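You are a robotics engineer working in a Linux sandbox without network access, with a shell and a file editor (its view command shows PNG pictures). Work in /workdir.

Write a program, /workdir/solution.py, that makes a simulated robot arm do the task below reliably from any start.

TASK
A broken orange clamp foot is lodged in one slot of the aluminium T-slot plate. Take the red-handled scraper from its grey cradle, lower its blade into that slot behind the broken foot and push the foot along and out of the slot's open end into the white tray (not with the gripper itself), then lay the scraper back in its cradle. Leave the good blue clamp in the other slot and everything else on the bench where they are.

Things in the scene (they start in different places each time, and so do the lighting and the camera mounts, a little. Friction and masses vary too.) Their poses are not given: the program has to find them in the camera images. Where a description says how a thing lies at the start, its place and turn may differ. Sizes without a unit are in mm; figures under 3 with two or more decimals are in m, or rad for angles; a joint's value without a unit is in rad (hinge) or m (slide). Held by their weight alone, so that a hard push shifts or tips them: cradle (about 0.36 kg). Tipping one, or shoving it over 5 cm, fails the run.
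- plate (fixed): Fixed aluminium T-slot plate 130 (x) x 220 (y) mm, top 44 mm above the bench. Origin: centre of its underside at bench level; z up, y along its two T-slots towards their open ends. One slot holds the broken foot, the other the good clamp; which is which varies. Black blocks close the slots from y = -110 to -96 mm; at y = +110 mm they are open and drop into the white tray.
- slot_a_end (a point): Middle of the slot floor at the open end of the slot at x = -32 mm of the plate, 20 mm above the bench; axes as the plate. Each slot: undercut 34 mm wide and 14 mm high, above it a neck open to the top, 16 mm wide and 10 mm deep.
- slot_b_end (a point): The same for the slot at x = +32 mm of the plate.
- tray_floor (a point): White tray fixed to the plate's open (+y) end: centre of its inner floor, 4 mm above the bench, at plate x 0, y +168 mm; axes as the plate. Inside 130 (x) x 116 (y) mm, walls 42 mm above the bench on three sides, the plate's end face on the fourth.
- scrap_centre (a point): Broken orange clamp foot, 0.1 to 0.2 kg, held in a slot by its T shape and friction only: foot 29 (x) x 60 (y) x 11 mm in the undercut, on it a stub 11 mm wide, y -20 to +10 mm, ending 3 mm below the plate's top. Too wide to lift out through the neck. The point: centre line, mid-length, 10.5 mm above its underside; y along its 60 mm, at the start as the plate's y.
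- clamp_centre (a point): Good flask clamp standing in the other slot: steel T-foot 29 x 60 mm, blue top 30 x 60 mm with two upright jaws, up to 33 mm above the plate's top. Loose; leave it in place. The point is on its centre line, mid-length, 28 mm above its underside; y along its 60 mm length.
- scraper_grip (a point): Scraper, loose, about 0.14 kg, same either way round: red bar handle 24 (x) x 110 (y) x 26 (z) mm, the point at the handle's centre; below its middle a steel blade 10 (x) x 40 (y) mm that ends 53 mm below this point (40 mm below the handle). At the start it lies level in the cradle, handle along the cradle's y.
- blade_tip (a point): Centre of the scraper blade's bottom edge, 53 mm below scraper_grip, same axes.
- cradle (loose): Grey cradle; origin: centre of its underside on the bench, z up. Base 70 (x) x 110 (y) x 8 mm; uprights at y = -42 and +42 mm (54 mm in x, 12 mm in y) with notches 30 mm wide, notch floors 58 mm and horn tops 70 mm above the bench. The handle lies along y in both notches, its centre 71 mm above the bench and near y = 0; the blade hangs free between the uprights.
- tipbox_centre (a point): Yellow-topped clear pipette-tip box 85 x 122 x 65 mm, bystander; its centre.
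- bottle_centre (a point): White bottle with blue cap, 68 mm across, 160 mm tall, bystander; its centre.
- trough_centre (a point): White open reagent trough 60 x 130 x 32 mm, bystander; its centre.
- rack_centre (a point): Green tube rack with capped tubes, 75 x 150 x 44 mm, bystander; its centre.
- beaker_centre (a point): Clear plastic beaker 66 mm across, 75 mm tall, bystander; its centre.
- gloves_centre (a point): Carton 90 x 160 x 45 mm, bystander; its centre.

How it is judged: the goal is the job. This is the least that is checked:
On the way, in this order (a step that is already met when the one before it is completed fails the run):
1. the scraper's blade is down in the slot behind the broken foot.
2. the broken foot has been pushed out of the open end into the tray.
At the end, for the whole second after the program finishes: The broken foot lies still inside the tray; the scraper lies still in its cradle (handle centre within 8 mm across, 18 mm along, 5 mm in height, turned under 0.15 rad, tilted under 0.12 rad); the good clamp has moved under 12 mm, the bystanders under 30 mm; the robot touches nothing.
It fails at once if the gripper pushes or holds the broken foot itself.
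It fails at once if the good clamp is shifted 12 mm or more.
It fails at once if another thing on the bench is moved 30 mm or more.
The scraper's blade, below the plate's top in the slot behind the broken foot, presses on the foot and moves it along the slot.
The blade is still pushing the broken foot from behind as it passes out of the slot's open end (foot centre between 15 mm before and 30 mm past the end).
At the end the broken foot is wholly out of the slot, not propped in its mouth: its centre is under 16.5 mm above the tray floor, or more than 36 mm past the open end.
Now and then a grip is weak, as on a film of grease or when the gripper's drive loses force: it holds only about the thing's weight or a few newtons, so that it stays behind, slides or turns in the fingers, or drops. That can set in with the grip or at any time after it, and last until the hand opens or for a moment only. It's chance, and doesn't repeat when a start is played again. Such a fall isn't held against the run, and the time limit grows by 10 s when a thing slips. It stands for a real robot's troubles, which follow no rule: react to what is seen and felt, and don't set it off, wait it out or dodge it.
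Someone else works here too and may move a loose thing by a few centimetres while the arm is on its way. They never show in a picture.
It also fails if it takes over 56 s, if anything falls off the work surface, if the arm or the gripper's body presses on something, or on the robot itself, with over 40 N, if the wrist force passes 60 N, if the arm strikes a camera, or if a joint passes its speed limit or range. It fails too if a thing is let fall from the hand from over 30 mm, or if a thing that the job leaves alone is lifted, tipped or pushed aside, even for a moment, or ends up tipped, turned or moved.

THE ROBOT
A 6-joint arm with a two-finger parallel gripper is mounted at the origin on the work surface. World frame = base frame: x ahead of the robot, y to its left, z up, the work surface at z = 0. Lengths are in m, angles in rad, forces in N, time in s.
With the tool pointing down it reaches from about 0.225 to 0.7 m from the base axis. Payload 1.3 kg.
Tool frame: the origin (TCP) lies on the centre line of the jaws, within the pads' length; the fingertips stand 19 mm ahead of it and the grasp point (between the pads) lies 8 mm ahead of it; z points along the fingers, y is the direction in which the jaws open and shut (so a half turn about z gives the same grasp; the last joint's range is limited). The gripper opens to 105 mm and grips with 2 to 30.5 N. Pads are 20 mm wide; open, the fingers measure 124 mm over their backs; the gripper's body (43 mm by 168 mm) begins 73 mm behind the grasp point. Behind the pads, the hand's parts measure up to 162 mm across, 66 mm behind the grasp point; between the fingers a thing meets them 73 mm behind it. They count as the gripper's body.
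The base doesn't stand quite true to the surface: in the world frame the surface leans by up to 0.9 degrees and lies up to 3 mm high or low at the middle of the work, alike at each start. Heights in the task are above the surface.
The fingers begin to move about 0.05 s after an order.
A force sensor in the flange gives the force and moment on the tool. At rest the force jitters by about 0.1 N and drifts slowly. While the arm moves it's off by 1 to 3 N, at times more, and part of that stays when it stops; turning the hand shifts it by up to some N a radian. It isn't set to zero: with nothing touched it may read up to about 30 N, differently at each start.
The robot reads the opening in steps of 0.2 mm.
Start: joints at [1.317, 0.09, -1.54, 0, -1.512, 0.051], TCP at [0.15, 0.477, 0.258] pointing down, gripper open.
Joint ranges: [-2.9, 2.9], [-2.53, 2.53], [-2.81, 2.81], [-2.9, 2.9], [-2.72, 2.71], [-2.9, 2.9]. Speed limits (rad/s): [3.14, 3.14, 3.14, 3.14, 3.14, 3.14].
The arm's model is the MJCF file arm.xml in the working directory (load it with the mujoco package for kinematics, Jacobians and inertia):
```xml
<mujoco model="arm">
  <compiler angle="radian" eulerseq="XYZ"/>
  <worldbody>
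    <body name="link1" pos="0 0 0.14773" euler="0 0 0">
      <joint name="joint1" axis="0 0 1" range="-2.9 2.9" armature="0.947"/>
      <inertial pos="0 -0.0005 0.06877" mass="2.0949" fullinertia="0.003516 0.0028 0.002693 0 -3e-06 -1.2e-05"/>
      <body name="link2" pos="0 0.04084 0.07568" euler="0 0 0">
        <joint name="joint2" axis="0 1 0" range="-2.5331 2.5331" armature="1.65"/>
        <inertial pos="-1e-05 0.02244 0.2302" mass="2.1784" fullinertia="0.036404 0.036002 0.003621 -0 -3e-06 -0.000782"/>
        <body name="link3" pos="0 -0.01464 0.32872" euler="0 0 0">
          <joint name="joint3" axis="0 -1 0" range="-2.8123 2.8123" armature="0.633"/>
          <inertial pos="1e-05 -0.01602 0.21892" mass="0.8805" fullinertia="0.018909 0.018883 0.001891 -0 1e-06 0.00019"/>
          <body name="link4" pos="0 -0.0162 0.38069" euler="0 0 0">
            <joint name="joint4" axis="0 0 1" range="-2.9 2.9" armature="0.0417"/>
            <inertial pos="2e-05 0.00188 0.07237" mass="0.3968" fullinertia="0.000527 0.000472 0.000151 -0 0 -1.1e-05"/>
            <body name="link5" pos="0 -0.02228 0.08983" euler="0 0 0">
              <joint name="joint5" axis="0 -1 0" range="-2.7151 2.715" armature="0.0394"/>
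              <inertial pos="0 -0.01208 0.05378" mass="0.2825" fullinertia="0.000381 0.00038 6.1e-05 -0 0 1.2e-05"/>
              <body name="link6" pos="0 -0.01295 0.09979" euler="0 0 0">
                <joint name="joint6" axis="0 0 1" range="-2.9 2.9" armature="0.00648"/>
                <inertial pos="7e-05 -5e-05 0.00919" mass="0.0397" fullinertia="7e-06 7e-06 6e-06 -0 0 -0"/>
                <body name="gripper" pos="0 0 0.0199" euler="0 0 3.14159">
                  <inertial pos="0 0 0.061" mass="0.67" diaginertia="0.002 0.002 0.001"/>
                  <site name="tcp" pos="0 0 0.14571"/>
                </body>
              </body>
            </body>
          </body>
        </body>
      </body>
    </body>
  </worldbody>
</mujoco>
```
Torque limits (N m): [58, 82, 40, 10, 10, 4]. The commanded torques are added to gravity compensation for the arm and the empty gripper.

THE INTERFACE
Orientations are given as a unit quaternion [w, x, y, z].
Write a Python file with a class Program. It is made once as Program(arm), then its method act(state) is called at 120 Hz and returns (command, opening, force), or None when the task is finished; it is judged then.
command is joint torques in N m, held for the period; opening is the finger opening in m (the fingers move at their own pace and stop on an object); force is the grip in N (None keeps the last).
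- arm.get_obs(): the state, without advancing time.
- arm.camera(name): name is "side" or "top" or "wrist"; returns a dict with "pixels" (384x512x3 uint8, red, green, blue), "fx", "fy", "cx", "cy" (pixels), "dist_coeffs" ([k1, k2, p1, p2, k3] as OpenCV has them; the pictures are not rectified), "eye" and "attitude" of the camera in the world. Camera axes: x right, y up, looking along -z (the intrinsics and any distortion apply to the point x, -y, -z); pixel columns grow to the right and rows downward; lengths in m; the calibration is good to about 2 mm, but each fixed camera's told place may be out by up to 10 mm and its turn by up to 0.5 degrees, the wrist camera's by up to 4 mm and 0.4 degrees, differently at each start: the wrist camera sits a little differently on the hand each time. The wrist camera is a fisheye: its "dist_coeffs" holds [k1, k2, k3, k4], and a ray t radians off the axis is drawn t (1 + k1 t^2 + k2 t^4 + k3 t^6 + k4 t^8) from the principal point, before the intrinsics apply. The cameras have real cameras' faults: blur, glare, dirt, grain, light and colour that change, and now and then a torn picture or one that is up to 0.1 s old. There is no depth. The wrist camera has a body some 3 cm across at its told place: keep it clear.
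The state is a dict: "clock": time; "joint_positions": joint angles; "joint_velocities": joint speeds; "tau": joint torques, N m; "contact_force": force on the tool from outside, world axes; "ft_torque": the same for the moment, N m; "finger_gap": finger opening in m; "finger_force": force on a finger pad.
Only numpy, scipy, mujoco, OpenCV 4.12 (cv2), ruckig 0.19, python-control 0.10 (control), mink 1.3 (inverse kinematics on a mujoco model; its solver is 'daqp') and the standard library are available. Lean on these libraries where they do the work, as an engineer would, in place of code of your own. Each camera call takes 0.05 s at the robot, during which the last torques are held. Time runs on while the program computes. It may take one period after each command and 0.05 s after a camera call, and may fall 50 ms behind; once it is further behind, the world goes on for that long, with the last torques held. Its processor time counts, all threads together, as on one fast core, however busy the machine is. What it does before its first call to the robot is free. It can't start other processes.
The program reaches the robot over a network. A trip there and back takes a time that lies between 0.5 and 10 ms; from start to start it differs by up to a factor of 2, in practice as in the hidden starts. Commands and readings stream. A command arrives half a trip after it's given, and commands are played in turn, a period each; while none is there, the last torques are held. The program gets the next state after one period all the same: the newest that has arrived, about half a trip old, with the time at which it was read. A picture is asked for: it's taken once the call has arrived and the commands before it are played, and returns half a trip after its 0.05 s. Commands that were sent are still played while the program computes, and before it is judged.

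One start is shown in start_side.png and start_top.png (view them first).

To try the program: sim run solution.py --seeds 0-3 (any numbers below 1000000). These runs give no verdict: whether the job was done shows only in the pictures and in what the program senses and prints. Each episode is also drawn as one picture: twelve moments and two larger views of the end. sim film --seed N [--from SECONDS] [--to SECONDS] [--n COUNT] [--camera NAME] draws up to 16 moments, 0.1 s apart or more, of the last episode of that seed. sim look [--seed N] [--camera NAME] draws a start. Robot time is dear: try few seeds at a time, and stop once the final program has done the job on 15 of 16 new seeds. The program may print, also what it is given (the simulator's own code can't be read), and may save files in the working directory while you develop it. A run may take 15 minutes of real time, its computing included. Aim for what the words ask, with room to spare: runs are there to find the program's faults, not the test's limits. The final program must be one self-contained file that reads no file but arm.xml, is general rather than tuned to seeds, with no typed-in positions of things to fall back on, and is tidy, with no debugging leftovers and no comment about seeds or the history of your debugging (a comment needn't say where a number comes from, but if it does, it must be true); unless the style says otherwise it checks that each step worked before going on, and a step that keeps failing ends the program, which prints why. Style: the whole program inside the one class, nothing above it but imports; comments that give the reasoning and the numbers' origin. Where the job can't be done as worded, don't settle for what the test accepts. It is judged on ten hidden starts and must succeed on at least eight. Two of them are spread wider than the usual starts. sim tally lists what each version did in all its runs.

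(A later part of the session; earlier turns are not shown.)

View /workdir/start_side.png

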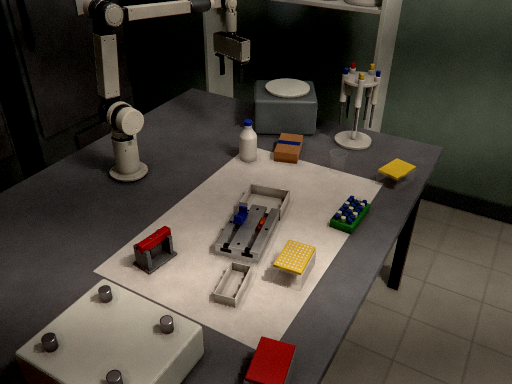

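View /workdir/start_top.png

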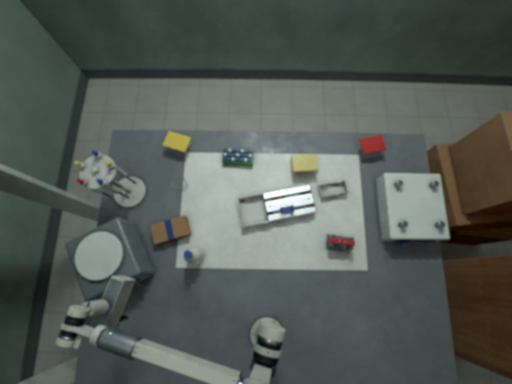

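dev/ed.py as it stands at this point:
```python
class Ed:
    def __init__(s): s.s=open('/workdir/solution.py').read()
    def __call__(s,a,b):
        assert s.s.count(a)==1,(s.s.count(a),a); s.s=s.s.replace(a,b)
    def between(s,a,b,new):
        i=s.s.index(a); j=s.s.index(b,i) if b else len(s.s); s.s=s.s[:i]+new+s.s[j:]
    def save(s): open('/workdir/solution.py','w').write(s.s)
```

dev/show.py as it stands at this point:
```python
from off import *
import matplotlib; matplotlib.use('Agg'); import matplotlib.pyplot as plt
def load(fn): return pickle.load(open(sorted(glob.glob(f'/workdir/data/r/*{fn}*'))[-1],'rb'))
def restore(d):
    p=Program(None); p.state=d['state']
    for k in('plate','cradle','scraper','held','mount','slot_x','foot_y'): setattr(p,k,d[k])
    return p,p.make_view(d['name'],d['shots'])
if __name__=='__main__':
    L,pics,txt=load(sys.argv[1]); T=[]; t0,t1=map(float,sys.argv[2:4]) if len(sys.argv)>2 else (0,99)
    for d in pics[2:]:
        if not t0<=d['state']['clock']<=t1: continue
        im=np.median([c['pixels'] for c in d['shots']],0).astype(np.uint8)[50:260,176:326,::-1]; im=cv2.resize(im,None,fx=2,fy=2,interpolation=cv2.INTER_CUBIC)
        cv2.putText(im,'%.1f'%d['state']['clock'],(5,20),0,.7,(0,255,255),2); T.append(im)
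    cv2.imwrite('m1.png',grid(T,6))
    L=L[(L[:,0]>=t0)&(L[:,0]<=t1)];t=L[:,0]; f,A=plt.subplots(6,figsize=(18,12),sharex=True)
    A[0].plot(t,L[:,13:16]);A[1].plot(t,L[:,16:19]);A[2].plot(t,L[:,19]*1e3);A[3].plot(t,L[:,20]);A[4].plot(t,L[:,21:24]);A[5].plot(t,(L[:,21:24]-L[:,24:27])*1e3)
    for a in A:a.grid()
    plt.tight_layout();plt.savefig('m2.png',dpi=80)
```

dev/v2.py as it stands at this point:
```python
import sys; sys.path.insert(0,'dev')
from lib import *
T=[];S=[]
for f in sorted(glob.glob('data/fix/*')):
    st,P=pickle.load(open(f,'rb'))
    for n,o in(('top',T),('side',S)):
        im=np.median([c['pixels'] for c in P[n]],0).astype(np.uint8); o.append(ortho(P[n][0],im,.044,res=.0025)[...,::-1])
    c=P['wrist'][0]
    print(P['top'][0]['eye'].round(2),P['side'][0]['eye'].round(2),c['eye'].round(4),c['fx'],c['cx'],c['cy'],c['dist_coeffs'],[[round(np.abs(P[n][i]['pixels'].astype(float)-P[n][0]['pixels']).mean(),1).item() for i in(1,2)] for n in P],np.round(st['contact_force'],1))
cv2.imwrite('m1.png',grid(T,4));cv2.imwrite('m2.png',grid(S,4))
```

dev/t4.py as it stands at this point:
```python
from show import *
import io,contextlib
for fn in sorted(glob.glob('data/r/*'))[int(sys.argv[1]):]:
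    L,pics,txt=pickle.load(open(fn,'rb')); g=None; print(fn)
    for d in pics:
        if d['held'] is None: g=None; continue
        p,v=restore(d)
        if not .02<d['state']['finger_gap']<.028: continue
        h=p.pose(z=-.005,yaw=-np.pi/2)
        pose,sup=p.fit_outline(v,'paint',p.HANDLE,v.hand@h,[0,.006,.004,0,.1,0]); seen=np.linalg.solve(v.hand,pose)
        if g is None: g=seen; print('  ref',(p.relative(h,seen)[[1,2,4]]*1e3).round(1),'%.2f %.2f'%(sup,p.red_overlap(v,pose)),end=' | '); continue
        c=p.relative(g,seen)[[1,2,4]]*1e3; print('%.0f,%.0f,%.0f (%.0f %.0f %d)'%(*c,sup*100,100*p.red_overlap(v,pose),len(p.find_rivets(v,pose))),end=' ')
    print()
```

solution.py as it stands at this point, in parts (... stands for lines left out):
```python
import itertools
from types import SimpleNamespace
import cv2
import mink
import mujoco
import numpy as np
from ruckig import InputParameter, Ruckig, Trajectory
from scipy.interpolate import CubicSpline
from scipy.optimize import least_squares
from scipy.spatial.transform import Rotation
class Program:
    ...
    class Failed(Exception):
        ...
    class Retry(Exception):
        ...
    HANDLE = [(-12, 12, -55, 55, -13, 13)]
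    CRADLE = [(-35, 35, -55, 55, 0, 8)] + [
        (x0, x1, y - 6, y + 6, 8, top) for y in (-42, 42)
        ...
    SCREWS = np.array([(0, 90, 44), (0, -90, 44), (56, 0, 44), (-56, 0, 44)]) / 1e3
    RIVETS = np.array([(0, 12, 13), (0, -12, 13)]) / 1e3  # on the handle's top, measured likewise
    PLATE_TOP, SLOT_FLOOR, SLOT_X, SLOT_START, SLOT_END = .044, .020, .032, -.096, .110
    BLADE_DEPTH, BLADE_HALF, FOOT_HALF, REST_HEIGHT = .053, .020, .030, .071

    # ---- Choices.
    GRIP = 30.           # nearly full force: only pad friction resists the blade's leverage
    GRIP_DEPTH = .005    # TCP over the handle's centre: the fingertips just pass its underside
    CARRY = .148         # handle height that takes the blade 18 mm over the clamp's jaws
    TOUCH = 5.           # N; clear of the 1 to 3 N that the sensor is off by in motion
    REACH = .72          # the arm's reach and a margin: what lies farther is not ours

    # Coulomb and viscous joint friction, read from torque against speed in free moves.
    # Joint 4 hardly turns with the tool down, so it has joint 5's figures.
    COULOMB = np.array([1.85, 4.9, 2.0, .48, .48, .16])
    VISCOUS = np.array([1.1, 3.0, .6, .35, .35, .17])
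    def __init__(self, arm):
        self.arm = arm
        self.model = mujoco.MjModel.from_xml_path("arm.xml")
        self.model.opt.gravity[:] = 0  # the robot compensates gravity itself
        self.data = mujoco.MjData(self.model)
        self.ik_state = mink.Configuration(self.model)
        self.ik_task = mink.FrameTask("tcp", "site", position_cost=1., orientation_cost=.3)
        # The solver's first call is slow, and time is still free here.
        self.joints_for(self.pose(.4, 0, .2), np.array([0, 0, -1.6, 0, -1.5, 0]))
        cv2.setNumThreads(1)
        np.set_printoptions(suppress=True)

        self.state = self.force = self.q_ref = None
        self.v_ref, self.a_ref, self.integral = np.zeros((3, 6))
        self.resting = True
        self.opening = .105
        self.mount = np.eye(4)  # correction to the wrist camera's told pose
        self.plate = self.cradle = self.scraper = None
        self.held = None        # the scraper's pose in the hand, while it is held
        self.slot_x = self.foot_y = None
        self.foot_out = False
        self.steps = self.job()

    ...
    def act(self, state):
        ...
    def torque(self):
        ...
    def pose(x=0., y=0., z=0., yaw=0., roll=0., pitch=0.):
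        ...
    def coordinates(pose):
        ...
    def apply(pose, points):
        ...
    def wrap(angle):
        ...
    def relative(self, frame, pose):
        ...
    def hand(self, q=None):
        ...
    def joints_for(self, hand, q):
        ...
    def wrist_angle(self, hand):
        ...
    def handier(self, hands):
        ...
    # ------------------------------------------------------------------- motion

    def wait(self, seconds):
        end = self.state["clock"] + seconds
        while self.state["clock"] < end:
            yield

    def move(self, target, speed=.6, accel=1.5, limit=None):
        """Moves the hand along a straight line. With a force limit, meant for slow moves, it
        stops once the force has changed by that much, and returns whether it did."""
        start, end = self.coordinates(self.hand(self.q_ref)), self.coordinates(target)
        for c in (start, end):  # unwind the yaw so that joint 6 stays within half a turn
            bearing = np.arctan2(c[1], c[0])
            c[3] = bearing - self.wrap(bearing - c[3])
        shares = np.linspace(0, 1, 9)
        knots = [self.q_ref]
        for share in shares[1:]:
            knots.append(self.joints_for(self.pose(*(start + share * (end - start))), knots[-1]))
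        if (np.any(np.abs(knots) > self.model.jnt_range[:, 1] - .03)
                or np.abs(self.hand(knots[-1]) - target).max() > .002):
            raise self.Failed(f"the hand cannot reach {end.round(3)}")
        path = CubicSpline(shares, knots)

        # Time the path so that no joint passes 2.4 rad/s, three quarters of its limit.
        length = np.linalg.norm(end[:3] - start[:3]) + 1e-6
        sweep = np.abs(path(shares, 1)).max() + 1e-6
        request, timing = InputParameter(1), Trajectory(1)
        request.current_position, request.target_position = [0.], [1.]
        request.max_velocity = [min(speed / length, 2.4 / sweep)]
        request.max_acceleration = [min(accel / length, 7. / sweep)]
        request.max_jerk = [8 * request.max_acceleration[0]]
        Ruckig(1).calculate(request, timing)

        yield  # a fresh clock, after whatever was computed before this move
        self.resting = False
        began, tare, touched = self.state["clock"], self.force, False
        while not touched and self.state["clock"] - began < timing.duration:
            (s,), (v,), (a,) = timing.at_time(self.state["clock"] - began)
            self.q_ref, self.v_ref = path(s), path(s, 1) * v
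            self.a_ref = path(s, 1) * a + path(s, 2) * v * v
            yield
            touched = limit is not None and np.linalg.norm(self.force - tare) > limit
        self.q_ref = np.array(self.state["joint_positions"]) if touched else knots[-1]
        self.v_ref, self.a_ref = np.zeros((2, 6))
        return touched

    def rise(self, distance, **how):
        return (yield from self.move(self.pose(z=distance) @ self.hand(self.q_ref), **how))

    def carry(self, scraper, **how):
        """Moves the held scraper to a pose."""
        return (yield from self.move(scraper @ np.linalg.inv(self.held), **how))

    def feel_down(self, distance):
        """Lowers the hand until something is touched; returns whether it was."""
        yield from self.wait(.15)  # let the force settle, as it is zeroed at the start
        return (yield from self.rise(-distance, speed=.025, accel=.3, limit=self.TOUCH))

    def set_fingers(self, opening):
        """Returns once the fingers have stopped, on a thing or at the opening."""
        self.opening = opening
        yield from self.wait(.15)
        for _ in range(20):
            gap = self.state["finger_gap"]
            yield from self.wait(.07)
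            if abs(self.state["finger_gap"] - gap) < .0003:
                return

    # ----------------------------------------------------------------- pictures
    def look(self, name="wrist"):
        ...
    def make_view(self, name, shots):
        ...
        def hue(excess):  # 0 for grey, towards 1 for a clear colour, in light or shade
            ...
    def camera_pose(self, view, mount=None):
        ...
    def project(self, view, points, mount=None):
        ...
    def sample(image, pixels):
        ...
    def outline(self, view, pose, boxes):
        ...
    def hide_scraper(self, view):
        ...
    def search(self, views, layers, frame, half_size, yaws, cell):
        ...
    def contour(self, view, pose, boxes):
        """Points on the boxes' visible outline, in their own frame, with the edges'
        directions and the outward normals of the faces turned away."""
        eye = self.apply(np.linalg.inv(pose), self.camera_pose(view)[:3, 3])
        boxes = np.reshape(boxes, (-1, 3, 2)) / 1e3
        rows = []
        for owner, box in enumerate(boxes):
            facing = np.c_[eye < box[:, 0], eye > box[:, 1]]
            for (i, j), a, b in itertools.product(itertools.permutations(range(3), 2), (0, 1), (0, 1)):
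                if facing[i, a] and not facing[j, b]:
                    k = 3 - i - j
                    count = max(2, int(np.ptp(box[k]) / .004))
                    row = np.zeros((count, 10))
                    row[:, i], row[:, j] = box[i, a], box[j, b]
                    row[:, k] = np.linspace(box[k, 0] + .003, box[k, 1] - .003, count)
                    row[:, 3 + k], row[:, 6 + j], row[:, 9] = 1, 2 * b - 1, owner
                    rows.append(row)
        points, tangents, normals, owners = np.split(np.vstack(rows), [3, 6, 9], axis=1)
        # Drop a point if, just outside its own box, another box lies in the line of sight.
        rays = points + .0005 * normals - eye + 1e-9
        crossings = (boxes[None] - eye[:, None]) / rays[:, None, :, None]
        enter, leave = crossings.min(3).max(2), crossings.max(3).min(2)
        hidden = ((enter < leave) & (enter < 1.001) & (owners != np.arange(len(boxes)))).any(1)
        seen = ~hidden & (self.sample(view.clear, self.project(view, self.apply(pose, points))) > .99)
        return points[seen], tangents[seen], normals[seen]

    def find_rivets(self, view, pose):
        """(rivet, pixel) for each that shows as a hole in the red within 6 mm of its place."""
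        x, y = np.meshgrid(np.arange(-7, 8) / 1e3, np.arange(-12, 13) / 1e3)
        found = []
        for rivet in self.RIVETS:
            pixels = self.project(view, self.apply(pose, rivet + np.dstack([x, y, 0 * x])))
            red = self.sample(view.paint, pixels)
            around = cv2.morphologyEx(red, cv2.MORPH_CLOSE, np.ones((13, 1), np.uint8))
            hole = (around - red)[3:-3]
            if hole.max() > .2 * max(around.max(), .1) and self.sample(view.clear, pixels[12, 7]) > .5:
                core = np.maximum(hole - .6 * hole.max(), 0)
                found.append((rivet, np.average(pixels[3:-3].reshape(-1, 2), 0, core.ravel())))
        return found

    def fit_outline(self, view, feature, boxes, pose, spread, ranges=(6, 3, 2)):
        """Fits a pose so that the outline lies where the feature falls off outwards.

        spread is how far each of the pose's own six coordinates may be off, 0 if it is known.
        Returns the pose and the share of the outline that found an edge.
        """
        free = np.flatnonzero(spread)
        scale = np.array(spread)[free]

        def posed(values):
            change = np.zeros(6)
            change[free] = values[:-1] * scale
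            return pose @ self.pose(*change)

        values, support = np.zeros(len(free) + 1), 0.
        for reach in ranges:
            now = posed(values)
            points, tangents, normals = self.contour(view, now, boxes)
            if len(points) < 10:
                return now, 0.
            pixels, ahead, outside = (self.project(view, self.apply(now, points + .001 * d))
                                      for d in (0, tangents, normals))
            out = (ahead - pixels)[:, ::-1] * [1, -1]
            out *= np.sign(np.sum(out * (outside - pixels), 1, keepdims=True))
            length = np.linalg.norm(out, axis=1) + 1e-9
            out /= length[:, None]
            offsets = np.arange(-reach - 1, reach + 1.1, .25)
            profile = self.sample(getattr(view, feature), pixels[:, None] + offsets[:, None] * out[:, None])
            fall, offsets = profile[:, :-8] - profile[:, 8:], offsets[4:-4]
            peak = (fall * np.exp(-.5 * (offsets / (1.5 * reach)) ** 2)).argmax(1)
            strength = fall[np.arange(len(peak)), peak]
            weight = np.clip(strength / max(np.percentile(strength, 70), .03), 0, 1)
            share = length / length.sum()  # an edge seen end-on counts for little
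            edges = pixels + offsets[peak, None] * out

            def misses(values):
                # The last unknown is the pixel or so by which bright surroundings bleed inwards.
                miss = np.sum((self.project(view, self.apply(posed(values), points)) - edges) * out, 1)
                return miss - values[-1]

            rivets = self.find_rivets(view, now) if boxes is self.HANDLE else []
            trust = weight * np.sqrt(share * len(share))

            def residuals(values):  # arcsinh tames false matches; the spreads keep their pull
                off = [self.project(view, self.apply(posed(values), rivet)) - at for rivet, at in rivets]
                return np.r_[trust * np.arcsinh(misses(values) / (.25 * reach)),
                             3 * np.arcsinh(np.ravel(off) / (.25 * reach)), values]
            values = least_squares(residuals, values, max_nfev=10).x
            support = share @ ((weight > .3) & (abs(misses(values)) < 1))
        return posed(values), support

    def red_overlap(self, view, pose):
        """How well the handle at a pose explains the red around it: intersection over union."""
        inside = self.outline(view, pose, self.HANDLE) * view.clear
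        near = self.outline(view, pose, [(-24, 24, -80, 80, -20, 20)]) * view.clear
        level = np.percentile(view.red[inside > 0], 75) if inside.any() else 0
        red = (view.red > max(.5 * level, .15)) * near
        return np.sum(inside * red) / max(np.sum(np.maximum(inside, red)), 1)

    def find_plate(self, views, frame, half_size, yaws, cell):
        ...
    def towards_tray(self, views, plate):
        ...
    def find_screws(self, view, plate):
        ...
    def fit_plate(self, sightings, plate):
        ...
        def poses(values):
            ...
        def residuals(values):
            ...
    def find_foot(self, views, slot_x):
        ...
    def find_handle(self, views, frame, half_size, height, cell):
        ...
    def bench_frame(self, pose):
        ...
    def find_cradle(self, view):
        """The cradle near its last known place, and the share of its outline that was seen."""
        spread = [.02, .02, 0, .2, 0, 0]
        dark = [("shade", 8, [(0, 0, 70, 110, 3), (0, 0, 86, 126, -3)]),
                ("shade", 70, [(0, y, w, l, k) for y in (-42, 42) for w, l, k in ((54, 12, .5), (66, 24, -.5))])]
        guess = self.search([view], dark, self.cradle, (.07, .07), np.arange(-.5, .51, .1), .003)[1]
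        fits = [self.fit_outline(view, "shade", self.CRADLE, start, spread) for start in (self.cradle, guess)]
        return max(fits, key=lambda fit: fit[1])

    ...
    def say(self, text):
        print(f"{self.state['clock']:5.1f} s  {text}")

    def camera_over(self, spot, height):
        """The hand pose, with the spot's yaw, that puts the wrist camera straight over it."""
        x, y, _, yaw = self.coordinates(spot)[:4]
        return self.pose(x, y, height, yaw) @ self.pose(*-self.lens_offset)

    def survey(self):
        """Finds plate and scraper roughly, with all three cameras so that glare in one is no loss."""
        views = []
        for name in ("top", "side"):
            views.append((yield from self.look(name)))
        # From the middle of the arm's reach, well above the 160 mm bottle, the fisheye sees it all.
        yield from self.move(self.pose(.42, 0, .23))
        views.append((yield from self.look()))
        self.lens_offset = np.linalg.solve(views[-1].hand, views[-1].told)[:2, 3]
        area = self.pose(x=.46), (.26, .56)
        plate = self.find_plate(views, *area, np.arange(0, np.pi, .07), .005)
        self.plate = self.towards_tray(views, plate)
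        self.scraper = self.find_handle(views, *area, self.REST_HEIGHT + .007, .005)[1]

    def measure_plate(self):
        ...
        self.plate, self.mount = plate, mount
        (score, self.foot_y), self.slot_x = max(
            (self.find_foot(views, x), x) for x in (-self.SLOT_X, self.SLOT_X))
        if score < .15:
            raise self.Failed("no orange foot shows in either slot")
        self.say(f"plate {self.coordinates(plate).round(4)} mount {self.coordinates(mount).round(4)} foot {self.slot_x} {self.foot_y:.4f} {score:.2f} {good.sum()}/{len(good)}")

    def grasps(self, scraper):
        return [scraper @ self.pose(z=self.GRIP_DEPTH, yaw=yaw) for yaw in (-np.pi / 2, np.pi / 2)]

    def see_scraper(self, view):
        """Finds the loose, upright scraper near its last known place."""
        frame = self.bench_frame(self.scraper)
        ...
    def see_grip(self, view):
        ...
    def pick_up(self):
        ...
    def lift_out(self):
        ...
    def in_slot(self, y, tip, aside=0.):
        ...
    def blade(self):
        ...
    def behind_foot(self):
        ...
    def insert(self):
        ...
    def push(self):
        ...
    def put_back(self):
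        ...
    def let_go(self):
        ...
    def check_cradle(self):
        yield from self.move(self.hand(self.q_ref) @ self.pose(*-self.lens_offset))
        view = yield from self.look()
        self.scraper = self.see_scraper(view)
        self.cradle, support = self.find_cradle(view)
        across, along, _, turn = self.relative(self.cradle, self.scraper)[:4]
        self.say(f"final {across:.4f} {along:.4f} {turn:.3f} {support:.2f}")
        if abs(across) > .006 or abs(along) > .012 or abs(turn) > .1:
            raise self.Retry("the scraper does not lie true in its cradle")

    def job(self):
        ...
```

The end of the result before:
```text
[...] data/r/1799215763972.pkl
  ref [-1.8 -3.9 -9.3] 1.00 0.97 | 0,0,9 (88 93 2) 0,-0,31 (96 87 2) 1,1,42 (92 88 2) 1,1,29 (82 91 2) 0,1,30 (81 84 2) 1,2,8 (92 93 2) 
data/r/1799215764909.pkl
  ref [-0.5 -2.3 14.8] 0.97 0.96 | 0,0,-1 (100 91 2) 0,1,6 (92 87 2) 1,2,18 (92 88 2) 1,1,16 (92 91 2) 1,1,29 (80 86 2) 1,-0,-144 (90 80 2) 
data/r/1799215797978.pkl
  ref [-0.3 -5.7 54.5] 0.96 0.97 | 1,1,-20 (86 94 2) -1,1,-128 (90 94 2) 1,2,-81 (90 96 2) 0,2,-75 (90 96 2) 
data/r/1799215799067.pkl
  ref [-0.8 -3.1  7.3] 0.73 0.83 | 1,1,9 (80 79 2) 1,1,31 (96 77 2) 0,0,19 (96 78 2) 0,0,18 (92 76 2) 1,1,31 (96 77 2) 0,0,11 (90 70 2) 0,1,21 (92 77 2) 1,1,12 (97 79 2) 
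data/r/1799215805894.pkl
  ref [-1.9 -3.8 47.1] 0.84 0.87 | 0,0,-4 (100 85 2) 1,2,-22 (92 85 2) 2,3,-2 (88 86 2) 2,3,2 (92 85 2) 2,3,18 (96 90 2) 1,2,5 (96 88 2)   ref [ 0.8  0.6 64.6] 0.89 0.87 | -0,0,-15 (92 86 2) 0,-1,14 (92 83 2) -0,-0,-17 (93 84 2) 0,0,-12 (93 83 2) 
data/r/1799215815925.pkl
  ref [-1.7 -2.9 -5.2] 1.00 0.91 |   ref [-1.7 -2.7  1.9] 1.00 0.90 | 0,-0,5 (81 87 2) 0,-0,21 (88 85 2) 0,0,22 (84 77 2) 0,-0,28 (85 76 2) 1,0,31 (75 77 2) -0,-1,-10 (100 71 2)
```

```bash
cd /workdir; python - <<'E'
import sys; sys.path.insert(0,'dev')
from ed import Ed
R=Ed()
R.between("    def move(self","        # Time the path",'''    def plan(self, q, target):
        """Joint angles at even steps of a straight line to a hand pose; None if out of range."""
        start, end = self.coordinates(self.hand(q)), self.coordinates(target)
        for c in (start, end):  # unwind the yaw so that joint 6 stays within half a turn
            bearing = np.arctan2(c[1], c[0])
            c[3] = bearing - self.wrap(bearing - c[3])
        knots = [q]
        for c in np.linspace(start, end, 9)[1:]:
            knots.append(self.joints_for(self.pose(*c), knots[-1]))
        if (np.all(np.abs(knots) < self.model.jnt_range[:, 1] - .03)
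                and np.abs(np.diff(knots, axis=0)).max() < .9
                and np.abs(self.hand(knots[-1]) - target).max() < .002):
            return knots
        return None

    def move(self, target, speed=.6, accel=1.5, limit=None):
        """Moves the hand along a straight line. With a force limit, meant for slow moves, it
        stops once the force has changed by that much, and returns whether it did."""
        knots = self.plan(self.q_ref, target)
        if knots is None:
            raise self.Failed(f"the hand cannot reach {self.coordinates(target).round(3)}")
        shares = np.linspace(0, 1, len(knots))
        path = CubicSpline(shares, knots)

''')
R("np.linalg.norm(end[:3] - start[:3]) + 1e-6","np.linalg.norm((target - self.hand(self.q_ref))[:3, 3]) + 1e-6")
R.between("    def feel_down","    def set_fingers",'''    def feel_down(self, distance):
        """Lowers the hand until something is touched, which is expected in the last 25 mm;
        returns whether it was."""
        yield from self.wait(.15)  # let the force settle, as it is zeroed at the start
        if distance > .045:
            if (yield from self.rise(.025 - distance, speed=.06, accel=.4, limit=1.5 * self.TOUCH)):
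                return True
            distance = .025
        return (yield from self.rise(-distance, speed=.025, accel=.3, limit=self.TOUCH))

''')
R.between("    def fit_outline(","    def red_overlap",'''    def find_edges(self, view, feature, boxes, pose, reach):
        """Looks up to reach pixels to either side of the outline for where the feature falls off.

        Returns the outline's points, the edges' pixels, the outward directions, how clear
        each edge is, and its length in the picture.
        """
        points, tangents, normals = self.contour(view, pose, boxes)
        pixels, ahead, outside = (self.project(view, self.apply(pose, points + .001 * d))
                                  for d in (0, tangents, normals))
        out = (ahead - pixels)[:, ::-1] * [1, -1]
        out *= np.sign(np.sum(out * (outside - pixels), 1, keepdims=True))
        length = np.linalg.norm(out, axis=1) + 1e-9
        out /= length[:, None]
        offsets = np.arange(-reach - 1, reach + 1.1, .25)
        profile = self.sample(getattr(view, feature), pixels[:, None] + offsets[:, None] * out[:, None])
        fall, offsets = profile[:, :-8] - profile[:, 8:], offsets[4:-4]
        peak = (fall * np.exp(-.5 * (offsets / (1.5 * reach)) ** 2)).argmax(1)
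        strength = fall[np.arange(len(peak)), peak]
        clarity = np.clip(strength / max(np.percentile(strength, 70), .03), 0, 1)
        clarity *= self.sample(view.clear, pixels) > .99
        return points, pixels + offsets[peak, None] * out, out, clarity, length

    def fit_outline(self, views, feature, boxes, pose, spread):
        """Fits a pose to the edges in some views, searching ever closer to the outline.

        spread is how far each of the pose's own six coordinates may be off, 0 if it is known.
        Returns the pose and the share of the outline that lies on an edge.
        """
        free = np.flatnonzero(spread)

        def posed(values):
            change = np.zeros(6)
            change[free] = values[:-1]
            return pose @ self.pose(*change * spread)

        def misses(values):
            # The last unknown is the pixel or so by which bright surroundings bleed inwards.
            now = posed(values)
            outline = [np.sum((self.project(view, self.apply(now, points)) - pixels) * out, 1)
                       for view, (points, pixels, out, _, _) in zip(views, edges)]
            dots = [self.project(view, self.apply(now, rivet)) - pixel for view, rivet, pixel in rivets]
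            return np.r_[np.concatenate(outline) - values[-1], np.ravel(dots)]

        values = np.zeros(len(free) + 1)
        for reach in (6, 3, 2):
            edges = [self.find_edges(view, feature, boxes, posed(values), reach) for view in views]
            rivets = [sighting for view in views if boxes is self.HANDLE
                      for sighting in self.find_rivets(view, posed(values))]
            clarity, length = (np.concatenate([found[i] for found in edges]) for i in (3, 4))
            trust = np.r_[clarity * np.sqrt(length / length.mean()), [3.] * 2 * len(rivets)]
            # arcsinh tames false matches, while the spreads keep their full pull.
            values = least_squares(lambda v: np.r_[trust * np.arcsinh(misses(v) / (.25 * reach)), v],
                                   values, max_nfev=10).x
        on_edge = (clarity > .3) & (abs(misses(values)[:len(length)]) < 1)
        return posed(values), np.average(on_edge, weights=length)

''')
R('''"""(rivet, pixel) for each''','''"""(view, rivet, pixel) for each''')
R("found.append((rivet, np.average","found.append((view, rivet, np.average")
R.between("        hidden = ((enter","    def find_rivets",'''        seen = ~((enter < leave) & (enter < 1.001) & (owners != np.arange(len(boxes)))).any(1)
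        return points[seen], tangents[seen], normals[seen]

''')
R('self.fit_outline(view, "shade"','self.fit_outline([view], "shade"')
R.between("    def grasps(",None,'''    # ------------------------------------------------------- finding the scraper

    def look_over(self, thing, height, aside=0.):
        """Puts the wrist camera over the scraper or the cradle, the hand in line with it."""
        spot = self.bench_frame(thing) @ self.pose(x=aside)
        yield from self.move(self.handier([self.camera_over(spot @ self.pose(yaw=yaw), height)
                                           for yaw in (-np.pi / 2, np.pi / 2)]))
        return (yield from self.look())

    def see_scraper(self, view):
        """Updates the pose of the loose scraper, taken to be level and no higher or lower than it was."""
        height = self.relative(self.plate, self.scraper)[2]
        guess = self.find_handle([view], self.bench_frame(self.scraper), (.09, .09), height + .01, .003)[1]
        pose = self.fit_outline([view], "paint", self.HANDLE, guess @ self.pose(z=-.01),
                                [.01, .01, 0, .1, 0, 0])[0]
        overlap = self.red_overlap(view, pose)
        self.say(f"scraper {self.coordinates(pose).round(4)} overlap {overlap:.2f}")
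        if overlap < .6:
            self.scraper = None
            raise self.Retry("the scraper is not where it was")
        self.scraper = pose

    def find_fallen(self):
        """Finds the scraper wherever it fell. Returns its pose and whether it stands upright."""
        yield from self.rise(.21 - self.hand()[2, 3])
        views = []
        for name in ("wrist", "top", "side"):
            views.append((yield from self.look(name)))
        guess = self.find_handle(views, *self.work_area(), .045, .005)[1]
        # Its height is unknown now, so it takes two views, 90 mm apart.
        views = []
        for aside in (-.045, .045):
            views.append((yield from self.look_over(guess, .15, aside)))
        return self.see_fallen(views, self.bench_frame(guess))

    def see_fallen(self, views, frame):
        guess = max((self.find_handle(views, frame, (.08, .08), height, .003)
                     for height in np.arange(.015, .11, .015)), key=lambda found: found[0])[1]
        pose = self.fit_outline(views, "paint", self.HANDLE, guess @ self.pose(z=-.006),
                                [.01, .01, .015, .1, .2, 0])[0]
        overlap = np.mean([self.red_overlap(view, pose) for view in views])
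        rivets = sum(len(self.find_rivets(view, pose)) for view in views)
        # The handle is all but square. Rivets on top mean upright; otherwise the blade
        # sticks out on the side where its outline shows.
        outline = [("edge", -3, [(36, -20, 30, 6, 1), (36, 20, 30, 6, 1), (52, 0, 8, 36, 1)])]
        ways = [pose, pose @ self.pose(yaw=np.pi)]
        scores = [self.search(views, outline, way, (.004, .002), [0], .002)[0] for way in ways]
        self.say(f"fallen {self.relative(self.plate, pose).round(4)} overlap {overlap:.2f} rivets {rivets} blade {np.round(scores, 2)}")
        if overlap < .55:
            raise self.Retry("the fallen scraper was not recognised")
        if rivets >= 3:
            return pose, True
        return ways[np.argmax(scores)] @ self.pose(pitch=-np.pi / 2), False

    def clearance(self, hand):
        """How far the hand's body and camera stay from the plate, with all on it, and the cradle."""
        parts = [*itertools.product((-.022, .022), np.linspace(-.084, .084, 7), (.06, .1)), self.lens]
        gaps = []
        for frame, low, high in ((self.plate, (-.07, -.11, -1), (.07, .23, self.PLATE_TOP)),
                                 (self.plate @ self.pose(x=-self.slot_x), (-.015, -.05, -1), (.015, .1, .077)),
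                                 (self.cradle, (-.035, -.055, -1), (.035, .055, .07))):
            points = self.apply(np.linalg.solve(frame, hand), np.array(parts))
            gap = np.linalg.norm(points - np.clip(points, low, high), axis=1)
            gaps += [gap[:-1].min(), gap[-1] - .02]  # the camera's body is 3 cm across
        return min(gaps)

    def stand_up(self, lying):
        """Takes the scraper, lying on its side, by its blade and stands it in the cradle.

        The hand leans 40 degrees over the handle to take it, and so 50 degrees the other way
        once the scraper is upright. Either way its body stays clear of the bench.
        """
        self.see_cradle((yield from self.look_over(self.cradle, .15)))
        # The fingertips, 19 mm ahead of the TCP, grip 8 mm from the blade's tip.
        grip = self.pose(z=-.045, pitch=np.pi / 2 - .7) @ self.pose(z=.019)
        options = []
        for turn, way in itertools.product((0, np.pi), repeat=2):
            hold = grip @ self.pose(yaw=turn)
            take, lay = lying @ hold, self.cradle @ self.pose(z=self.REST_HEIGHT, yaw=way) @ hold
            above = [self.pose(z=.15 - hand[2, 3]) @ hand for hand in (take, lay)]
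            knots = [self.q_ref]
            for hand in (above[0], take, above[0], above[1], lay):
                knots = knots and self.plan(knots[-1], hand)
            if knots:
                # With room enough, prefer leaning towards the base, away from the bench's clutter.
                room = min(self.clearance(take), self.clearance(lay), .015)
                options.append((room - .001 * lay[:2, 2] @ lay[:2, 3] + .001 * lay[2, 0], room, take, lay, above))
        self.say(f"options {[np.round(o[:2], 4) for o in options]}")
        if not options or max(options, key=lambda option: option[0])[1] < .004:
            raise self.Failed("the fallen scraper lies where the hand cannot take it")
        _, _, take, lay, above = max(options, key=lambda option: option[0])

        self.opening = .06
        yield from self.move(above[0])
        yield from self.move(self.pose(z=.03) @ take, speed=.12, accel=.6, limit=2 * self.TOUCH)
        yield from self.feel_down(.044)
        self.say(f"surface {self.hand()[2, 3] - take[2, 3]:.4f}")
        yield from self.rise(.0015)
        yield from self.set_fingers(0.)
        self.say(f"gap {self.state['finger_gap']:.4f}")
        if not .036 < self.state["finger_gap"] < .044:
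            raise self.Retry("the fingers missed the fallen scraper's blade")
        yield from self.move(above[0], speed=.25, accel=.8)
        yield from self.move(above[1], accel=1.)
        if self.state["finger_gap"] < .036:
            raise self.Retry("the scraper fell again")
        yield from self.move(self.pose(z=.025) @ lay, speed=.12, accel=.6, limit=2 * self.TOUCH)
        yield from self.feel_down(.033)
        self.say(f"notch {self.hand()[2, 3] - lay[2, 3]:.4f}")
        yield from self.set_fingers(.047)  # no wider: the uprights are 72 mm apart
        yield from self.move(self.hand(self.q_ref) @ self.pose(z=.06), speed=.15, accel=.8)
        yield from self.rise(.15 - self.hand()[2, 3])
        self.scraper = self.cradle @ self.pose(z=self.REST_HEIGHT)

    def locate_scraper(self):
        """Ends with the scraper upright and measured, and returns the view of it."""
        if self.scraper is None:
            pose, upright = yield from self.find_fallen()
            if upright:
                self.scraper = pose
            else:
                yield from self.stand_up(pose)
        view = yield from self.look_over(self.scraper, .14)
        self.see_scraper(view)
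        return view

    def see_cradle(self, view):
        cradle, support = self.find_cradle(view)
        self.say(f"cradle {self.relative(self.cradle, cradle).round(4)} {support:.2f}")
        if support > .4:
            self.cradle = cradle

    def seated(self, view):
        """Whether the handle lies in both notches. They leave it 3 mm and 0.07 rad of play."""
        if np.linalg.norm(self.relative(self.cradle, self.scraper)[:2]) > .06:
            return False
        self.see_cradle(view)
        across, along, _, turn = abs(self.relative(self.cradle, self.scraper)[:4])
        self.say(f"seated {across:.4f} {along:.4f} {turn:.3f}")
        return across < .005 and along < .012 and turn < .09

    # ------------------------------------------------------ handling the scraper

    def see_grip(self, view):
        """Checks the scraper's pose in the hand. The flat pads leave it three freedoms: to
        slide along, to slide down and to turn about the line between them."""
        if not .02 < self.state["finger_gap"] < .028:
            self.scraper = self.held = None
            raise self.Retry("the fingers do not hold the handle")
        best, pose = 0, view.hand @ self.held
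        for slide, turn in itertools.product((0, -.02, .02), (0, -.35, .35)):
            start = view.hand @ self.held @ self.pose(y=slide, roll=turn)
            fit = self.fit_outline([view], "paint", self.HANDLE, start, [0, .006, .004, 0, .1, 0])[0]
            overlap = self.red_overlap(view, fit)
            if overlap > best + .05:
                best, pose = overlap, fit
            if best > .75:
                break
        seen = np.linalg.solve(view.hand, pose)
        change = self.relative(self.held if self.gripped is None else self.gripped, seen)
        self.say(f"grip {change.round(4)[[1,2,4]]} overlap {best:.2f} force {self.state['finger_force']:.1f}")
        # With the light, the fit of a firmly held handle wanders by up to 4 mm and 0.13 rad.
        if np.linalg.norm(change[:3]) > (.008 if self.gripped is None else .006) or abs(change[4]) > .17:
            self.held, self.slipped = seen, self.gripped is not None
        if self.gripped is None:
            self.gripped = seen
        self.hide_scraper(view)

    def grasp(self):
        return self.handier([self.scraper @ self.pose(z=self.GRIP_DEPTH, yaw=yaw)
                             for yaw in (-np.pi / 2, np.pi / 2)])

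    def pick_up(self):
        """Grips the handle. Someone may move it meanwhile, so it is looked at again from
        just above, and once more from between the fingers."""
        self.opening = self.OPEN
        for _ in range(3):
            yield from self.move(self.pose(z=.045) @ self.grasp())
            self.see_scraper((yield from self.look()))
            if np.linalg.norm(self.relative(self.grasp(), self.hand())[:2]) > .008:
                continue
            blocked = yield from self.move(self.grasp(), speed=.1, accel=.6, limit=2 * self.TOUCH)
            before = self.scraper
            self.see_scraper((yield from self.look()))
            across, along, _, turn = abs(self.relative(before, self.scraper)[:4])
            if not blocked and across < .004 and along < .006 and turn < .07:
                break
            yield from self.rise(.045)
        else:
            raise self.Retry("the hand could not be lined up with the handle")
        if self.gripped is None:  # never taken yet, so it lies in the cradle
            self.cradle = self.bench_frame(self.scraper)
        yield from self.set_fingers(0.)
        self.held = self.pose(z=-self.GRIP_DEPTH, yaw=-np.pi / 2)
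        self.gripped, self.slipped = None, False
        self.see_grip((yield from self.look()))

    def let_go(self):
        """Opens the fingers and takes them straight up, clear of the handle."""
        if self.held is not None:
            # In the cradle or in a slot, the handle ends up level and at much the same height.
            self.scraper = self.bench_frame(self.hand() @ self.held) @ self.pose(z=self.REST_HEIGHT)
            self.held = None
        yield from self.set_fingers(self.OPEN)
        if self.hand()[2, 3] < .13:
            yield from self.rise(.135 - self.hand()[2, 3], speed=.3)

    def lift_out(self):
        """Lifts the scraper straight up, and sets it back if it slips."""
        lift = self.CARRY - self.relative(self.plate, self.hand() @ self.held)[2]
        yield from self.rise(lift, speed=.2, accel=.8)
        if self.state["finger_gap"] < .02:
            self.held = None
            raise self.Retry("the scraper stayed behind")
        self.see_grip((yield from self.look()))
        if self.slipped:
            yield from self.feel_down(lift + .003)
            raise self.Retry("the scraper slipped as it was lifted")

    # ------------------------------------------------------------------- the job

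    def in_slot(self, y, tip, aside=0.):
        """The scraper's pose with its blade's tip at a place along the slot and a height."""
        return self.plate @ self.pose(self.slot_x + aside, y, tip + self.BLADE_DEPTH)

    def blade(self):
        """The blade's tip in the plate's frame."""
        return self.relative(self.plate, self.hand() @ self.held @ self.pose(z=-self.BLADE_DEPTH))[:3]

    def ready_to_push(self):
        """Whether the blade is down in the foot's slot, behind it, with the camera leading."""
        x, y, z = self.blade()
        return (abs(x - self.slot_x) < .01 and self.SLOT_START < y < self.foot_y
                and z < self.SLOT_FLOOR + .008 and self.hand()[:3, 0] @ self.plate[:3, 1] > 0)

    def behind_foot(self):
        """Where the blade goes in: 12 mm behind the foot, or midway if room is short."""
        rear = self.foot_y - self.FOOT_HALF
        return max(rear - self.BLADE_HALF - .012, (rear + self.SLOT_START) / 2)

    def insert(self):
        """Brings the blade down to the slot's floor behind the foot."""
        # From 20 mm further back, the handle does not hide the foot.
        yield from self.carry(self.in_slot(self.behind_foot() - .02, self.CARRY - self.BLADE_DEPTH), accel=1.)
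        view = yield from self.look()
        self.see_grip(view)
        score, y = self.find_foot([view], self.slot_x)
        self.say(f"foot {y:.4f} {score:.2f}")
        if score > .15 and abs(y - self.foot_y) > .006:
            self.foot_y = y
        # Should the blade land on the plate's top, try to either side in steps of half its play.
        for aside in (0, .003, -.003, .006, -.006):
            yield from self.carry(self.in_slot(self.behind_foot(), self.PLATE_TOP + .01, aside), speed=.2, accel=.8)
            touched = yield from self.feel_down(.042)
            self.say(f"insert {touched} {self.blade().round(4)}")
            if not touched or self.slipped and self.blade()[2] < self.PLATE_TOP - .01:
                raise self.Retry("the scraper slipped on its way into the slot")
            if self.ready_to_push():
                return
            yield from self.rise(self.PLATE_TOP + .01 - self.blade()[2])
        raise self.Failed("the blade does not go into the slot")

    def push(self):
        """Pushes the foot into the tray, then draws the blade back along the slot."""
        # 3 mm above the floor the blade meets 8 mm of the foot's rear face, and in the tray
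        # it still reaches the stub.
        _, start, floor = self.blade()
        aside, tip = np.clip(self.blade()[0] - self.slot_x, -.006, .006), floor + .003
        yield from self.carry(self.in_slot(start, tip, aside))
        # The grip is checked once the foot has started, and again before the foot's centre
        # nears the end. From there one even stroke takes the blade's front 28 mm past the end.
        lead = self.FOOT_HALF + self.BLADE_HALF
        for goal in (min(self.foot_y + .015, self.SLOT_END), self.SLOT_END - .025, self.SLOT_END + self.FOOT_HALF + .028):
            if goal - lead < self.blade()[1] + .005:
                continue
            jammed = yield from self.carry(self.in_slot(goal - lead, tip, aside), speed=.05, accel=.3, limit=30.)
            self.see_grip((yield from self.look()))
            self.say(f"push {jammed} {self.blade().round(4)}")
            if jammed or self.slipped:
                break
        # Drawn back, the blade has the slot's floor under it and the tray is in view.
        back = self.pose(*self.plate[:3, 1] * min(-.005, .04 - self.blade()[1]))
        yield from self.move(back @ self.hand(self.q_ref), speed=.15, accel=.8, limit=20.)
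        view = yield from self.look()
        self.see_grip(view)
        self.see_foot(view)
        if self.slipped or not self.foot_out:
            yield from self.feel_down(.008)
            raise self.Retry("the scraper slipped in the slot" if self.slipped else "the foot is not in the tray")

    def see_foot(self, view):
        """The foot is out if it shows in the tray with its rear 6 mm or more from the plate."""
        foot = [("warm", 18, [(0, 0, 29, 60, 1)])]
        score, pose = self.search([view], foot, self.plate @ self.pose(y=.16), (.06, .06),
                                  np.arange(-1.5, 1.6, .15), .002)
        y = self.relative(self.plate, pose)[1]
        self.foot_out = score > .25 and y > self.SLOT_END + self.FOOT_HALF + .006
        self.say(f"tray {score:.2f} {y:.4f}")
        if not self.foot_out:
            score, y = self.find_foot([view], self.slot_x)
            self.foot_y = max(self.foot_y, y if score > .15 else -1)

    def put_back(self):
        """Lays the scraper in the cradle, which may have been moved since it was last seen."""
        ways = [self.cradle @ self.pose(z=self.CARRY, yaw=yaw) @ np.linalg.inv(self.held) for yaw in (0, np.pi)]
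        self.cradle = self.bench_frame(self.handier(ways) @ self.held)
        # On the horns the handle stops 12 mm high. If it does so twice, it is more likely askew
        # in the fingers, and will settle when let go.
        for allowed in (.007, .02, .02):
            # Stopping 90 mm short puts the camera over the cradle with nothing in between.
            yield from self.carry(self.cradle @ self.pose(y=-.09, z=self.CARRY), accel=1.)
            view = yield from self.look()
            self.see_grip(view)
            self.see_cradle(view)
            yield from self.carry(self.cradle @ self.pose(z=self.CARRY), accel=1.)
            touched = yield from self.feel_down(self.CARRY - self.REST_HEIGHT + .008)
            height = self.relative(self.cradle, self.hand() @ self.held)[2]
            self.say(f"laid {touched} {height:.4f}")
            if touched and height < self.REST_HEIGHT + allowed:
                return
            self.scraper, self.slipped = self.cradle @ self.pose(z=self.REST_HEIGHT), False
            yield from self.lift_out()
        raise self.Failed("the handle does not go into the cradle's notches")

    def job(self):
        yield from self.survey()
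        yield from self.measure_plate()
        self.cradle = self.bench_frame(self.scraper)
        self.scraper = self.cradle @ self.pose(z=self.REST_HEIGHT)
        # Each round starts from what is seen, so it serves as the last one's check as well.
        for _ in range(7):
            try:
                view = yield from self.locate_scraper()
                if self.foot_out and self.seated(view):
                    self.say("the foot is in the tray and the scraper in its cradle")
                    return
                yield from self.pick_up()
                if not self.foot_out:
                    if not self.ready_to_push():
                        yield from self.lift_out()
                        yield from self.insert()
                    yield from self.push()
                yield from self.lift_out()
                yield from self.put_back()
            except self.Retry as why:
                self.say(f"trying again: {why}")
            yield from self.let_go()
        raise self.Failed("too many tries went wrong")
''')
R("self.lens_offset = np.linalg.solve(views[-1].hand, views[-1].told)[:2, 3]","self.lens = np.linalg.solve(views[-1].hand, views[-1].told)[:3, 3]")
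R("self.pose(*-self.lens_offset)","self.pose(*-self.lens[:2])")
R("area = self.pose(x=.46), (.26, .56)","area = self.work_area()")
R("    def survey(",'''    def work_area(self):
        """Centre and half size of the bench that the arm can reach ahead of it."""
        return self.pose(x=.46), (.26, .56)

    def survey(''')
R("    TOUCH = 5. ","    OPEN = .056          # 16 mm to either side of the handle, yet clear of the clamp beside the slot\n    TOUCH = 5. ")
R("        self.foot_out = False\n","        self.gripped = None     # that pose as the camera saw it when the fingers closed\n        self.slipped = self.foot_out = False\n        self.lens = None        # the wrist camera's place in the hand\n")
R.save()
E
sed -i "s/p.fit_outline(v,/p.fit_outline([v],/" dev/t4.py; python dev/t4.py 1 | cut -c1-200
cat > dev/t5.py <<'E'
from show import *
for fn in sorted(glob.glob('data/r/*'))[1:]:
    L,pics,txt=pickle.load(open(fn,'rb')); print(fn); n=0
    for d in pics[5:]:
        if d['held'] is None and n<6:
            p,v=restore(d); n+=1; p.scraper=p.bench_frame(p.scraper)@p.pose(z=.071)
            try: p.see_scraper(v)
            except Exception as e: print(e)
p=Program(None)
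for f in sorted(glob.glob('data/fix/*')):
    p.state,P=pickle.load(open(f,'rb')); vs=[p.make_view(n,P[n]) for n in('top','side')]
    s,h=p.find_handle(vs,*p.work_area(),.078,.005); pl=p.towards_tray(vs,p.find_plate(vs,*p.work_area(),np.arange(0,np.pi,.07),.005)); print(round(s,2),p.coordinates(h)[:4],p.coordinates(pl)[:4])
E
python dev/t5.py
```

```text
data/r/1799215642507.pkl
  ref [ 0.1 -2.7 34.6] 0.37 0.94 | 0,1,-5 (32 93 2) 0,1,-41 (37 91 2) 1,3,-26 (38 94 2) 1,2,-20 (42 93 2) -0,1,-39 (40 94 2) 1,3,-15 (37 92 2)   ref [ 1.   2.9 15.4] 0.35 0.92 | -2,-1,-41 (35 94 2) 0,
data/r/1799215763342.pkl
  ref [ -1.6  -3.7 -21. ] 0.41 0.96 | -0,-0,-0 (32 98 2) -1,-1,-38 (39 95 2) 1,2,17 (36 96 2) 0,1,15 (36 97 2) -0,1,-10 (39 97 2) 1,1,-24 (34 95 2)   ref [ 0.1  0.4 -0.6] 0.40 0.98 | -1,-1,-25 (38 97 
data/r/1799215763607.pkl
  ref [-1.  -1.7 -4.4] 0.43 0.95 | -0,-1,10 (41 94 2) 1,1,24 (42 81 2) 1,1,24 (35 79 2) 1,1,23 (35 80 2) 1,1,16 (29 82 2) 1,0,-98 (38 87 2) 
data/r/1799215763972.pkl
  ref [-1.8 -3.9 -9.3] 0.39 0.97 | 0,0,10 (36 93 2) 0,-0,30 (40 87 2) 1,1,42 (38 88 2) 1,1,30 (35 91 2) 1,1,31 (33 84 2) 1,2,8 (38 93 2) 
data/r/1799215764909.pkl
  ref [-0.6 -2.4 11.8] 0.40 0.96 | 0,1,2 (41 91 2) 0,1,9 (38 87 2) 1,2,22 (38 88 2) 1,1,16 (38 91 2) 1,1,29 (38 87 2) 1,-0,-140 (35 80 2) 
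data/r/1799215797978.pkl
  ref [-0.3 -5.7 51.2] 0.41 0.97 | 1,1,-16 (38 94 2) -1,1,-124 (37 94 2) 1,2,-75 (38 96 2) 0,2,-72 (38 96 2) 
data/r/1799215799067.pkl
  ref [-0.8 -3.1  7.7] 0.31 0.83 | 1,1,8 (36 79 2) 1,1,31 (41 77 2) 0,0,18 (41 78 2) 0,0,17 (39 76 2) 1,1,33 (41 77 2) 0,0,11 (38 70 2) 0,1,22 (40 77 2) 1,1,13 (42 79 2) 
data/r/1799215805894.pkl
  ref [-1.8 -3.7 51. ] 0.31 0.87 | -0,0,-9 (41 85 2) 1,2,-27 (39 85 2) 1,3,-9 (37 86 2) 2,3,-2 (40 85 2) 2,3,9 (39 91 2) 1,2,2 (40 88 2)   ref [ 0.8  0.6 65.1] 0.37 0.87 | -0,0,-17 (39 86 2) -0,-1,13 
data/r/1799215815925.pkl
  ref [-1.7 -3.  -7.3] 0.41 0.91 |   ref [-1.8 -2.8  0.5] 0.41 0.90 | 0,0,7 (33 87 2) 0,-0,22 (37 85 2) 1,0,24 (35 77 2) 1,0,31 (36 76 2) 1,1,33 (29 77 2) -0,-1,-8 (44 71 2) 
data/r/1799215642507.pkl
  7.0 s  scraper [ 0.5656 -0.2875  0.0683 -0.3689  0.0056  0.0007] overlap 0.88
  7.7 s  scraper [ 0.5656 -0.2877  0.0683 -0.3661  0.0056  0.0007] overlap 0.95
  8.8 s  scraper [ 0.5658 -0.2877  0.0683  2.7718 -0.0056 -0.0007] overlap 0.93
 22.5 s  scraper [ 0.6454  0.0263  0.0702  0.2327  0.0051 -0.0026] overlap 0.94
 23.7 s  scraper [ 0.6448  0.0255  0.0702 -2.9075 -0.0051  0.0026] overlap 0.94
 35.9 s  scraper [ 0.5679 -0.2838  0.0684 -0.3466  0.0057  0.0006] overlap 0.88
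data/r/1799215763342.pkl
  6.9 s  scraper [ 0.4227 -0.2747  0.0684  2.9203 -0.0072  0.0007] overlap 0.92
  8.2 s  scraper [ 0.4233 -0.2748  0.0684 -0.2246  0.0072 -0.0006] overlap 0.96
 22.9 s  scraper [ 0.637  -0.0283  0.0705  0.0381  0.0068 -0.0025] overlap 0.92
 24.1 s  scraper [ 0.6372 -0.0289  0.0705 -3.0859 -0.0067  0.0026] overlap 0.96
 32.4 s  scraper [ 0.422  -0.2786  0.0684 -0.2125  0.0072 -0.0007] overlap 0.89
data/r/1799215763607.pkl
  7.1 s  scraper [ 0.6089 -0.2653  0.0684 -2.6794 -0.003   0.0033] overlap 0.94
  8.4 s  scraper [ 0.6093 -0.2654  0.0684  0.4667  0.003  -0.0033] overlap 0.93
 22.9 s  scraper [ 0.6899  0.0578  0.0699  2.9196 -0.0044  0.0006] overlap 0.92
 24.6 s  scraper [ 0.6943  0.0802  0.07   -0.228   0.0044 -0.0006] overlap 0.67
 25.8 s  scraper [ 0.6895  0.057   0.0699 -0.224   0.0044 -0.0006] overlap 0.89
 27.3 s  scraper [ 0.6943  0.0801  0.07    2.9181 -0.0044  0.0006] overlap 0.66
data/r/1799215763972.pkl
  7.2 s  scraper [ 0.534  -0.238   0.0678 -2.6781  0.0006  0.0044] overlap 0.93
  8.7 s  scraper [ 0.5346 -0.238   0.0678  0.4695 -0.0006 -0.0044] overlap 0.92
 22.7 s  scraper [ 0.6099  0.0537  0.0685 -0.1962  0.0022 -0.0039] overlap 0.90
 24.1 s  scraper [ 0.6143  0.0762  0.0686  2.952  -0.0022  0.0039] overlap 0.65
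 25.4 s  scraper [ 0.6099  0.0529  0.0685  2.9369 -0.0023  0.0039] overlap 0.89
 26.9 s  scraper [ 0.6142  0.0763  0.0686  2.9536 -0.0022  0.0039] overlap 0.66
data/r/1799215764909.pkl
  7.1 s  scraper [ 0.5339 -0.3729  0.0675  3.0304 -0.0044 -0.0038] overlap 0.90
  8.4 s  scraper [ 0.5339 -0.3728  0.0675 -0.1163  0.0043  0.0038] overlap 0.94
 23.6 s  scraper [ 0.6009  0.0278  0.0692 -0.0925  0.0044  0.0037] overlap 0.89
 25.2 s  scraper [ 0.603   0.0506  0.0693  3.0427 -0.0044 -0.0037] overlap 0.67
 26.4 s  scraper [ 0.604   0.0507  0.0693 -0.0975  0.0044  0.0037] overlap 0.72
 27.9 s  scraper [ 0.603   0.0505  0.0693 -0.1031  0.0044  0.0038] overlap 0.68
data/r/1799215797978.pkl
  7.7 s  scraper [ 0.4515 -0.4227  0.0673  0.5004  0.003  -0.0048] overlap 0.90
  9.0 s  scraper [ 0.4514 -0.4237  0.0673 -2.6422 -0.003   0.0048] overlap 0.92
 18.8 s  scraper [ 0.559   0.1364  0.0703 -0.1281  0.0052 -0.0021] overlap 0.93
 20.0 s  scraper [ 0.5615  0.16    0.0704  3.011  -0.0052  0.0021] overlap 0.72
 21.2 s  scraper [ 0.5587  0.1361  0.0703  3.0138 -0.0052  0.0021] overlap 0.94
 22.7 s  scraper [ 0.5617  0.1602  0.0704 -0.1199  0.0052 -0.0022] overlap 0.71
data/r/1799215799067.pkl
  7.2 s  scraper [ 0.4644 -0.3166  0.0709 -0.2556 -0.003  -0.0007] overlap 0.87
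  8.4 s  scraper [ 0.4646 -0.3157  0.0708  2.885   0.003   0.0007] overlap 0.84
 29.5 s  scraper [ 0.4641 -0.3207  0.0709 -0.2494 -0.003  -0.0007] overlap 0.88
data/r/1799215805894.pkl
  7.0 s  scraper [ 0.5867 -0.2437  0.0694  2.6882 -0.0057 -0.0019] overlap 0.89
  8.2 s  scraper [ 0.5876 -0.2439  0.0694 -0.4261  0.0057  0.0017] overlap 0.81
 21.6 s  scraper [ 0.4392 -0.0315  0.0706 -0.0635  0.006  -0.0004] overlap 0.91
 22.8 s  scraper [ 0.4403 -0.0082  0.0707 -0.0552  0.006  -0.0005] overlap 0.66
data/r/1799215815925.pkl
  6.8 s  scraper [ 0.4621 -0.2578  0.07   -0.1851  0.001   0.0043] overlap 0.92
  8.1 s  scraper [ 0.4624 -0.2578  0.07    2.9516 -0.001  -0.0043] overlap 0.88
 11.3 s  scraper [ 0.4611 -0.256   0.07   -0.1779  0.0011  0.0043] overlap 0.92
 13.3 s  scraper [ 0.4613 -0.2561  0.07    2.9542 -0.001  -0.0043] overlap 0.88
 27.9 s  scraper [0.5291 0.0283 0.0703 0.1495 0.0024 0.0037] overlap 0.88
 29.3 s  scraper [ 0.5255  0.0511  0.0703 -2.9944 -0.0024 -0.0037] overlap 0.68
0.82 [ 0.62  -0.265  0.078  0.5  ] [ 0.655   0.01    0.     -0.2016]
0.6 [ 0.43  -0.28   0.078  2.9  ] [ 0.62 -0.09  0.    0.07]
0.33 [ 0.555 -0.27   0.078  2.6  ] [ 0.625 -0.03   0.     0.28 ]
0.8 [ 0.38  -0.34   0.078  0.4  ] [ 0.495  -0.13    0.     -0.2716]
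0.71 [ 0.525 -0.235  0.078  0.5  ] [ 0.56    0.      0.     -0.2016]
0.73 [ 0.53  -0.375  0.078  3.   ] [ 0.62   -0.03    0.     -0.0616]
0.67 [ 0.59  -0.24   0.078  2.7  ] [ 0.47 -0.07  0.    0.07]
0.8 [ 0.45  -0.42   0.078  0.5  ] [ 0.53    0.16    0.     -0.1316]
0.75 [ 0.465 -0.325  0.078  2.9  ] [ 0.585 -0.015  0.     0.14 ]
0.72 [ 0.465 -0.26   0.078  3.   ] [ 0.565 -0.05   0.     0.21 ]
0.68 [ 0.45  -0.255  0.078  2.8  ] [ 0.57    0.045   0.     -0.2016]
0.57 [ 0.56  -0.335  0.078  0.2  ] [ 0.57    0.005   0.     -0.2016]
0.75 [ 0.53  -0.3    0.078 -0.   ] [ 0.545   0.1     0.     -0.1316]
0.6 [ 0.525 -0.195  0.078 -0.   ] [ 0.65   -0.06    0.     -0.1316]
0.53 [ 0.42  -0.265  0.078  2.9  ] [0.51  0.075 0.    0.21 ]
0.69 [ 0.55  -0.405  0.078  3.   ] [ 0.545   0.13    0.     -0.2016]
0.67 [ 0.53  -0.24   0.078  0.1  ] [ 0.58   -0.04    0.     -0.0616]
0.52 [ 0.52  -0.26   0.078  0.2  ] [ 0.6    -0.055   0.     -0.0616]
0.8 [ 0.495 -0.34   0.078  0.3  ] [ 0.59    0.08    0.     -0.2016]
0.72 [ 0.57  -0.335  0.078 -0.   ] [ 0.58   -0.05    0.     -0.2016]
```

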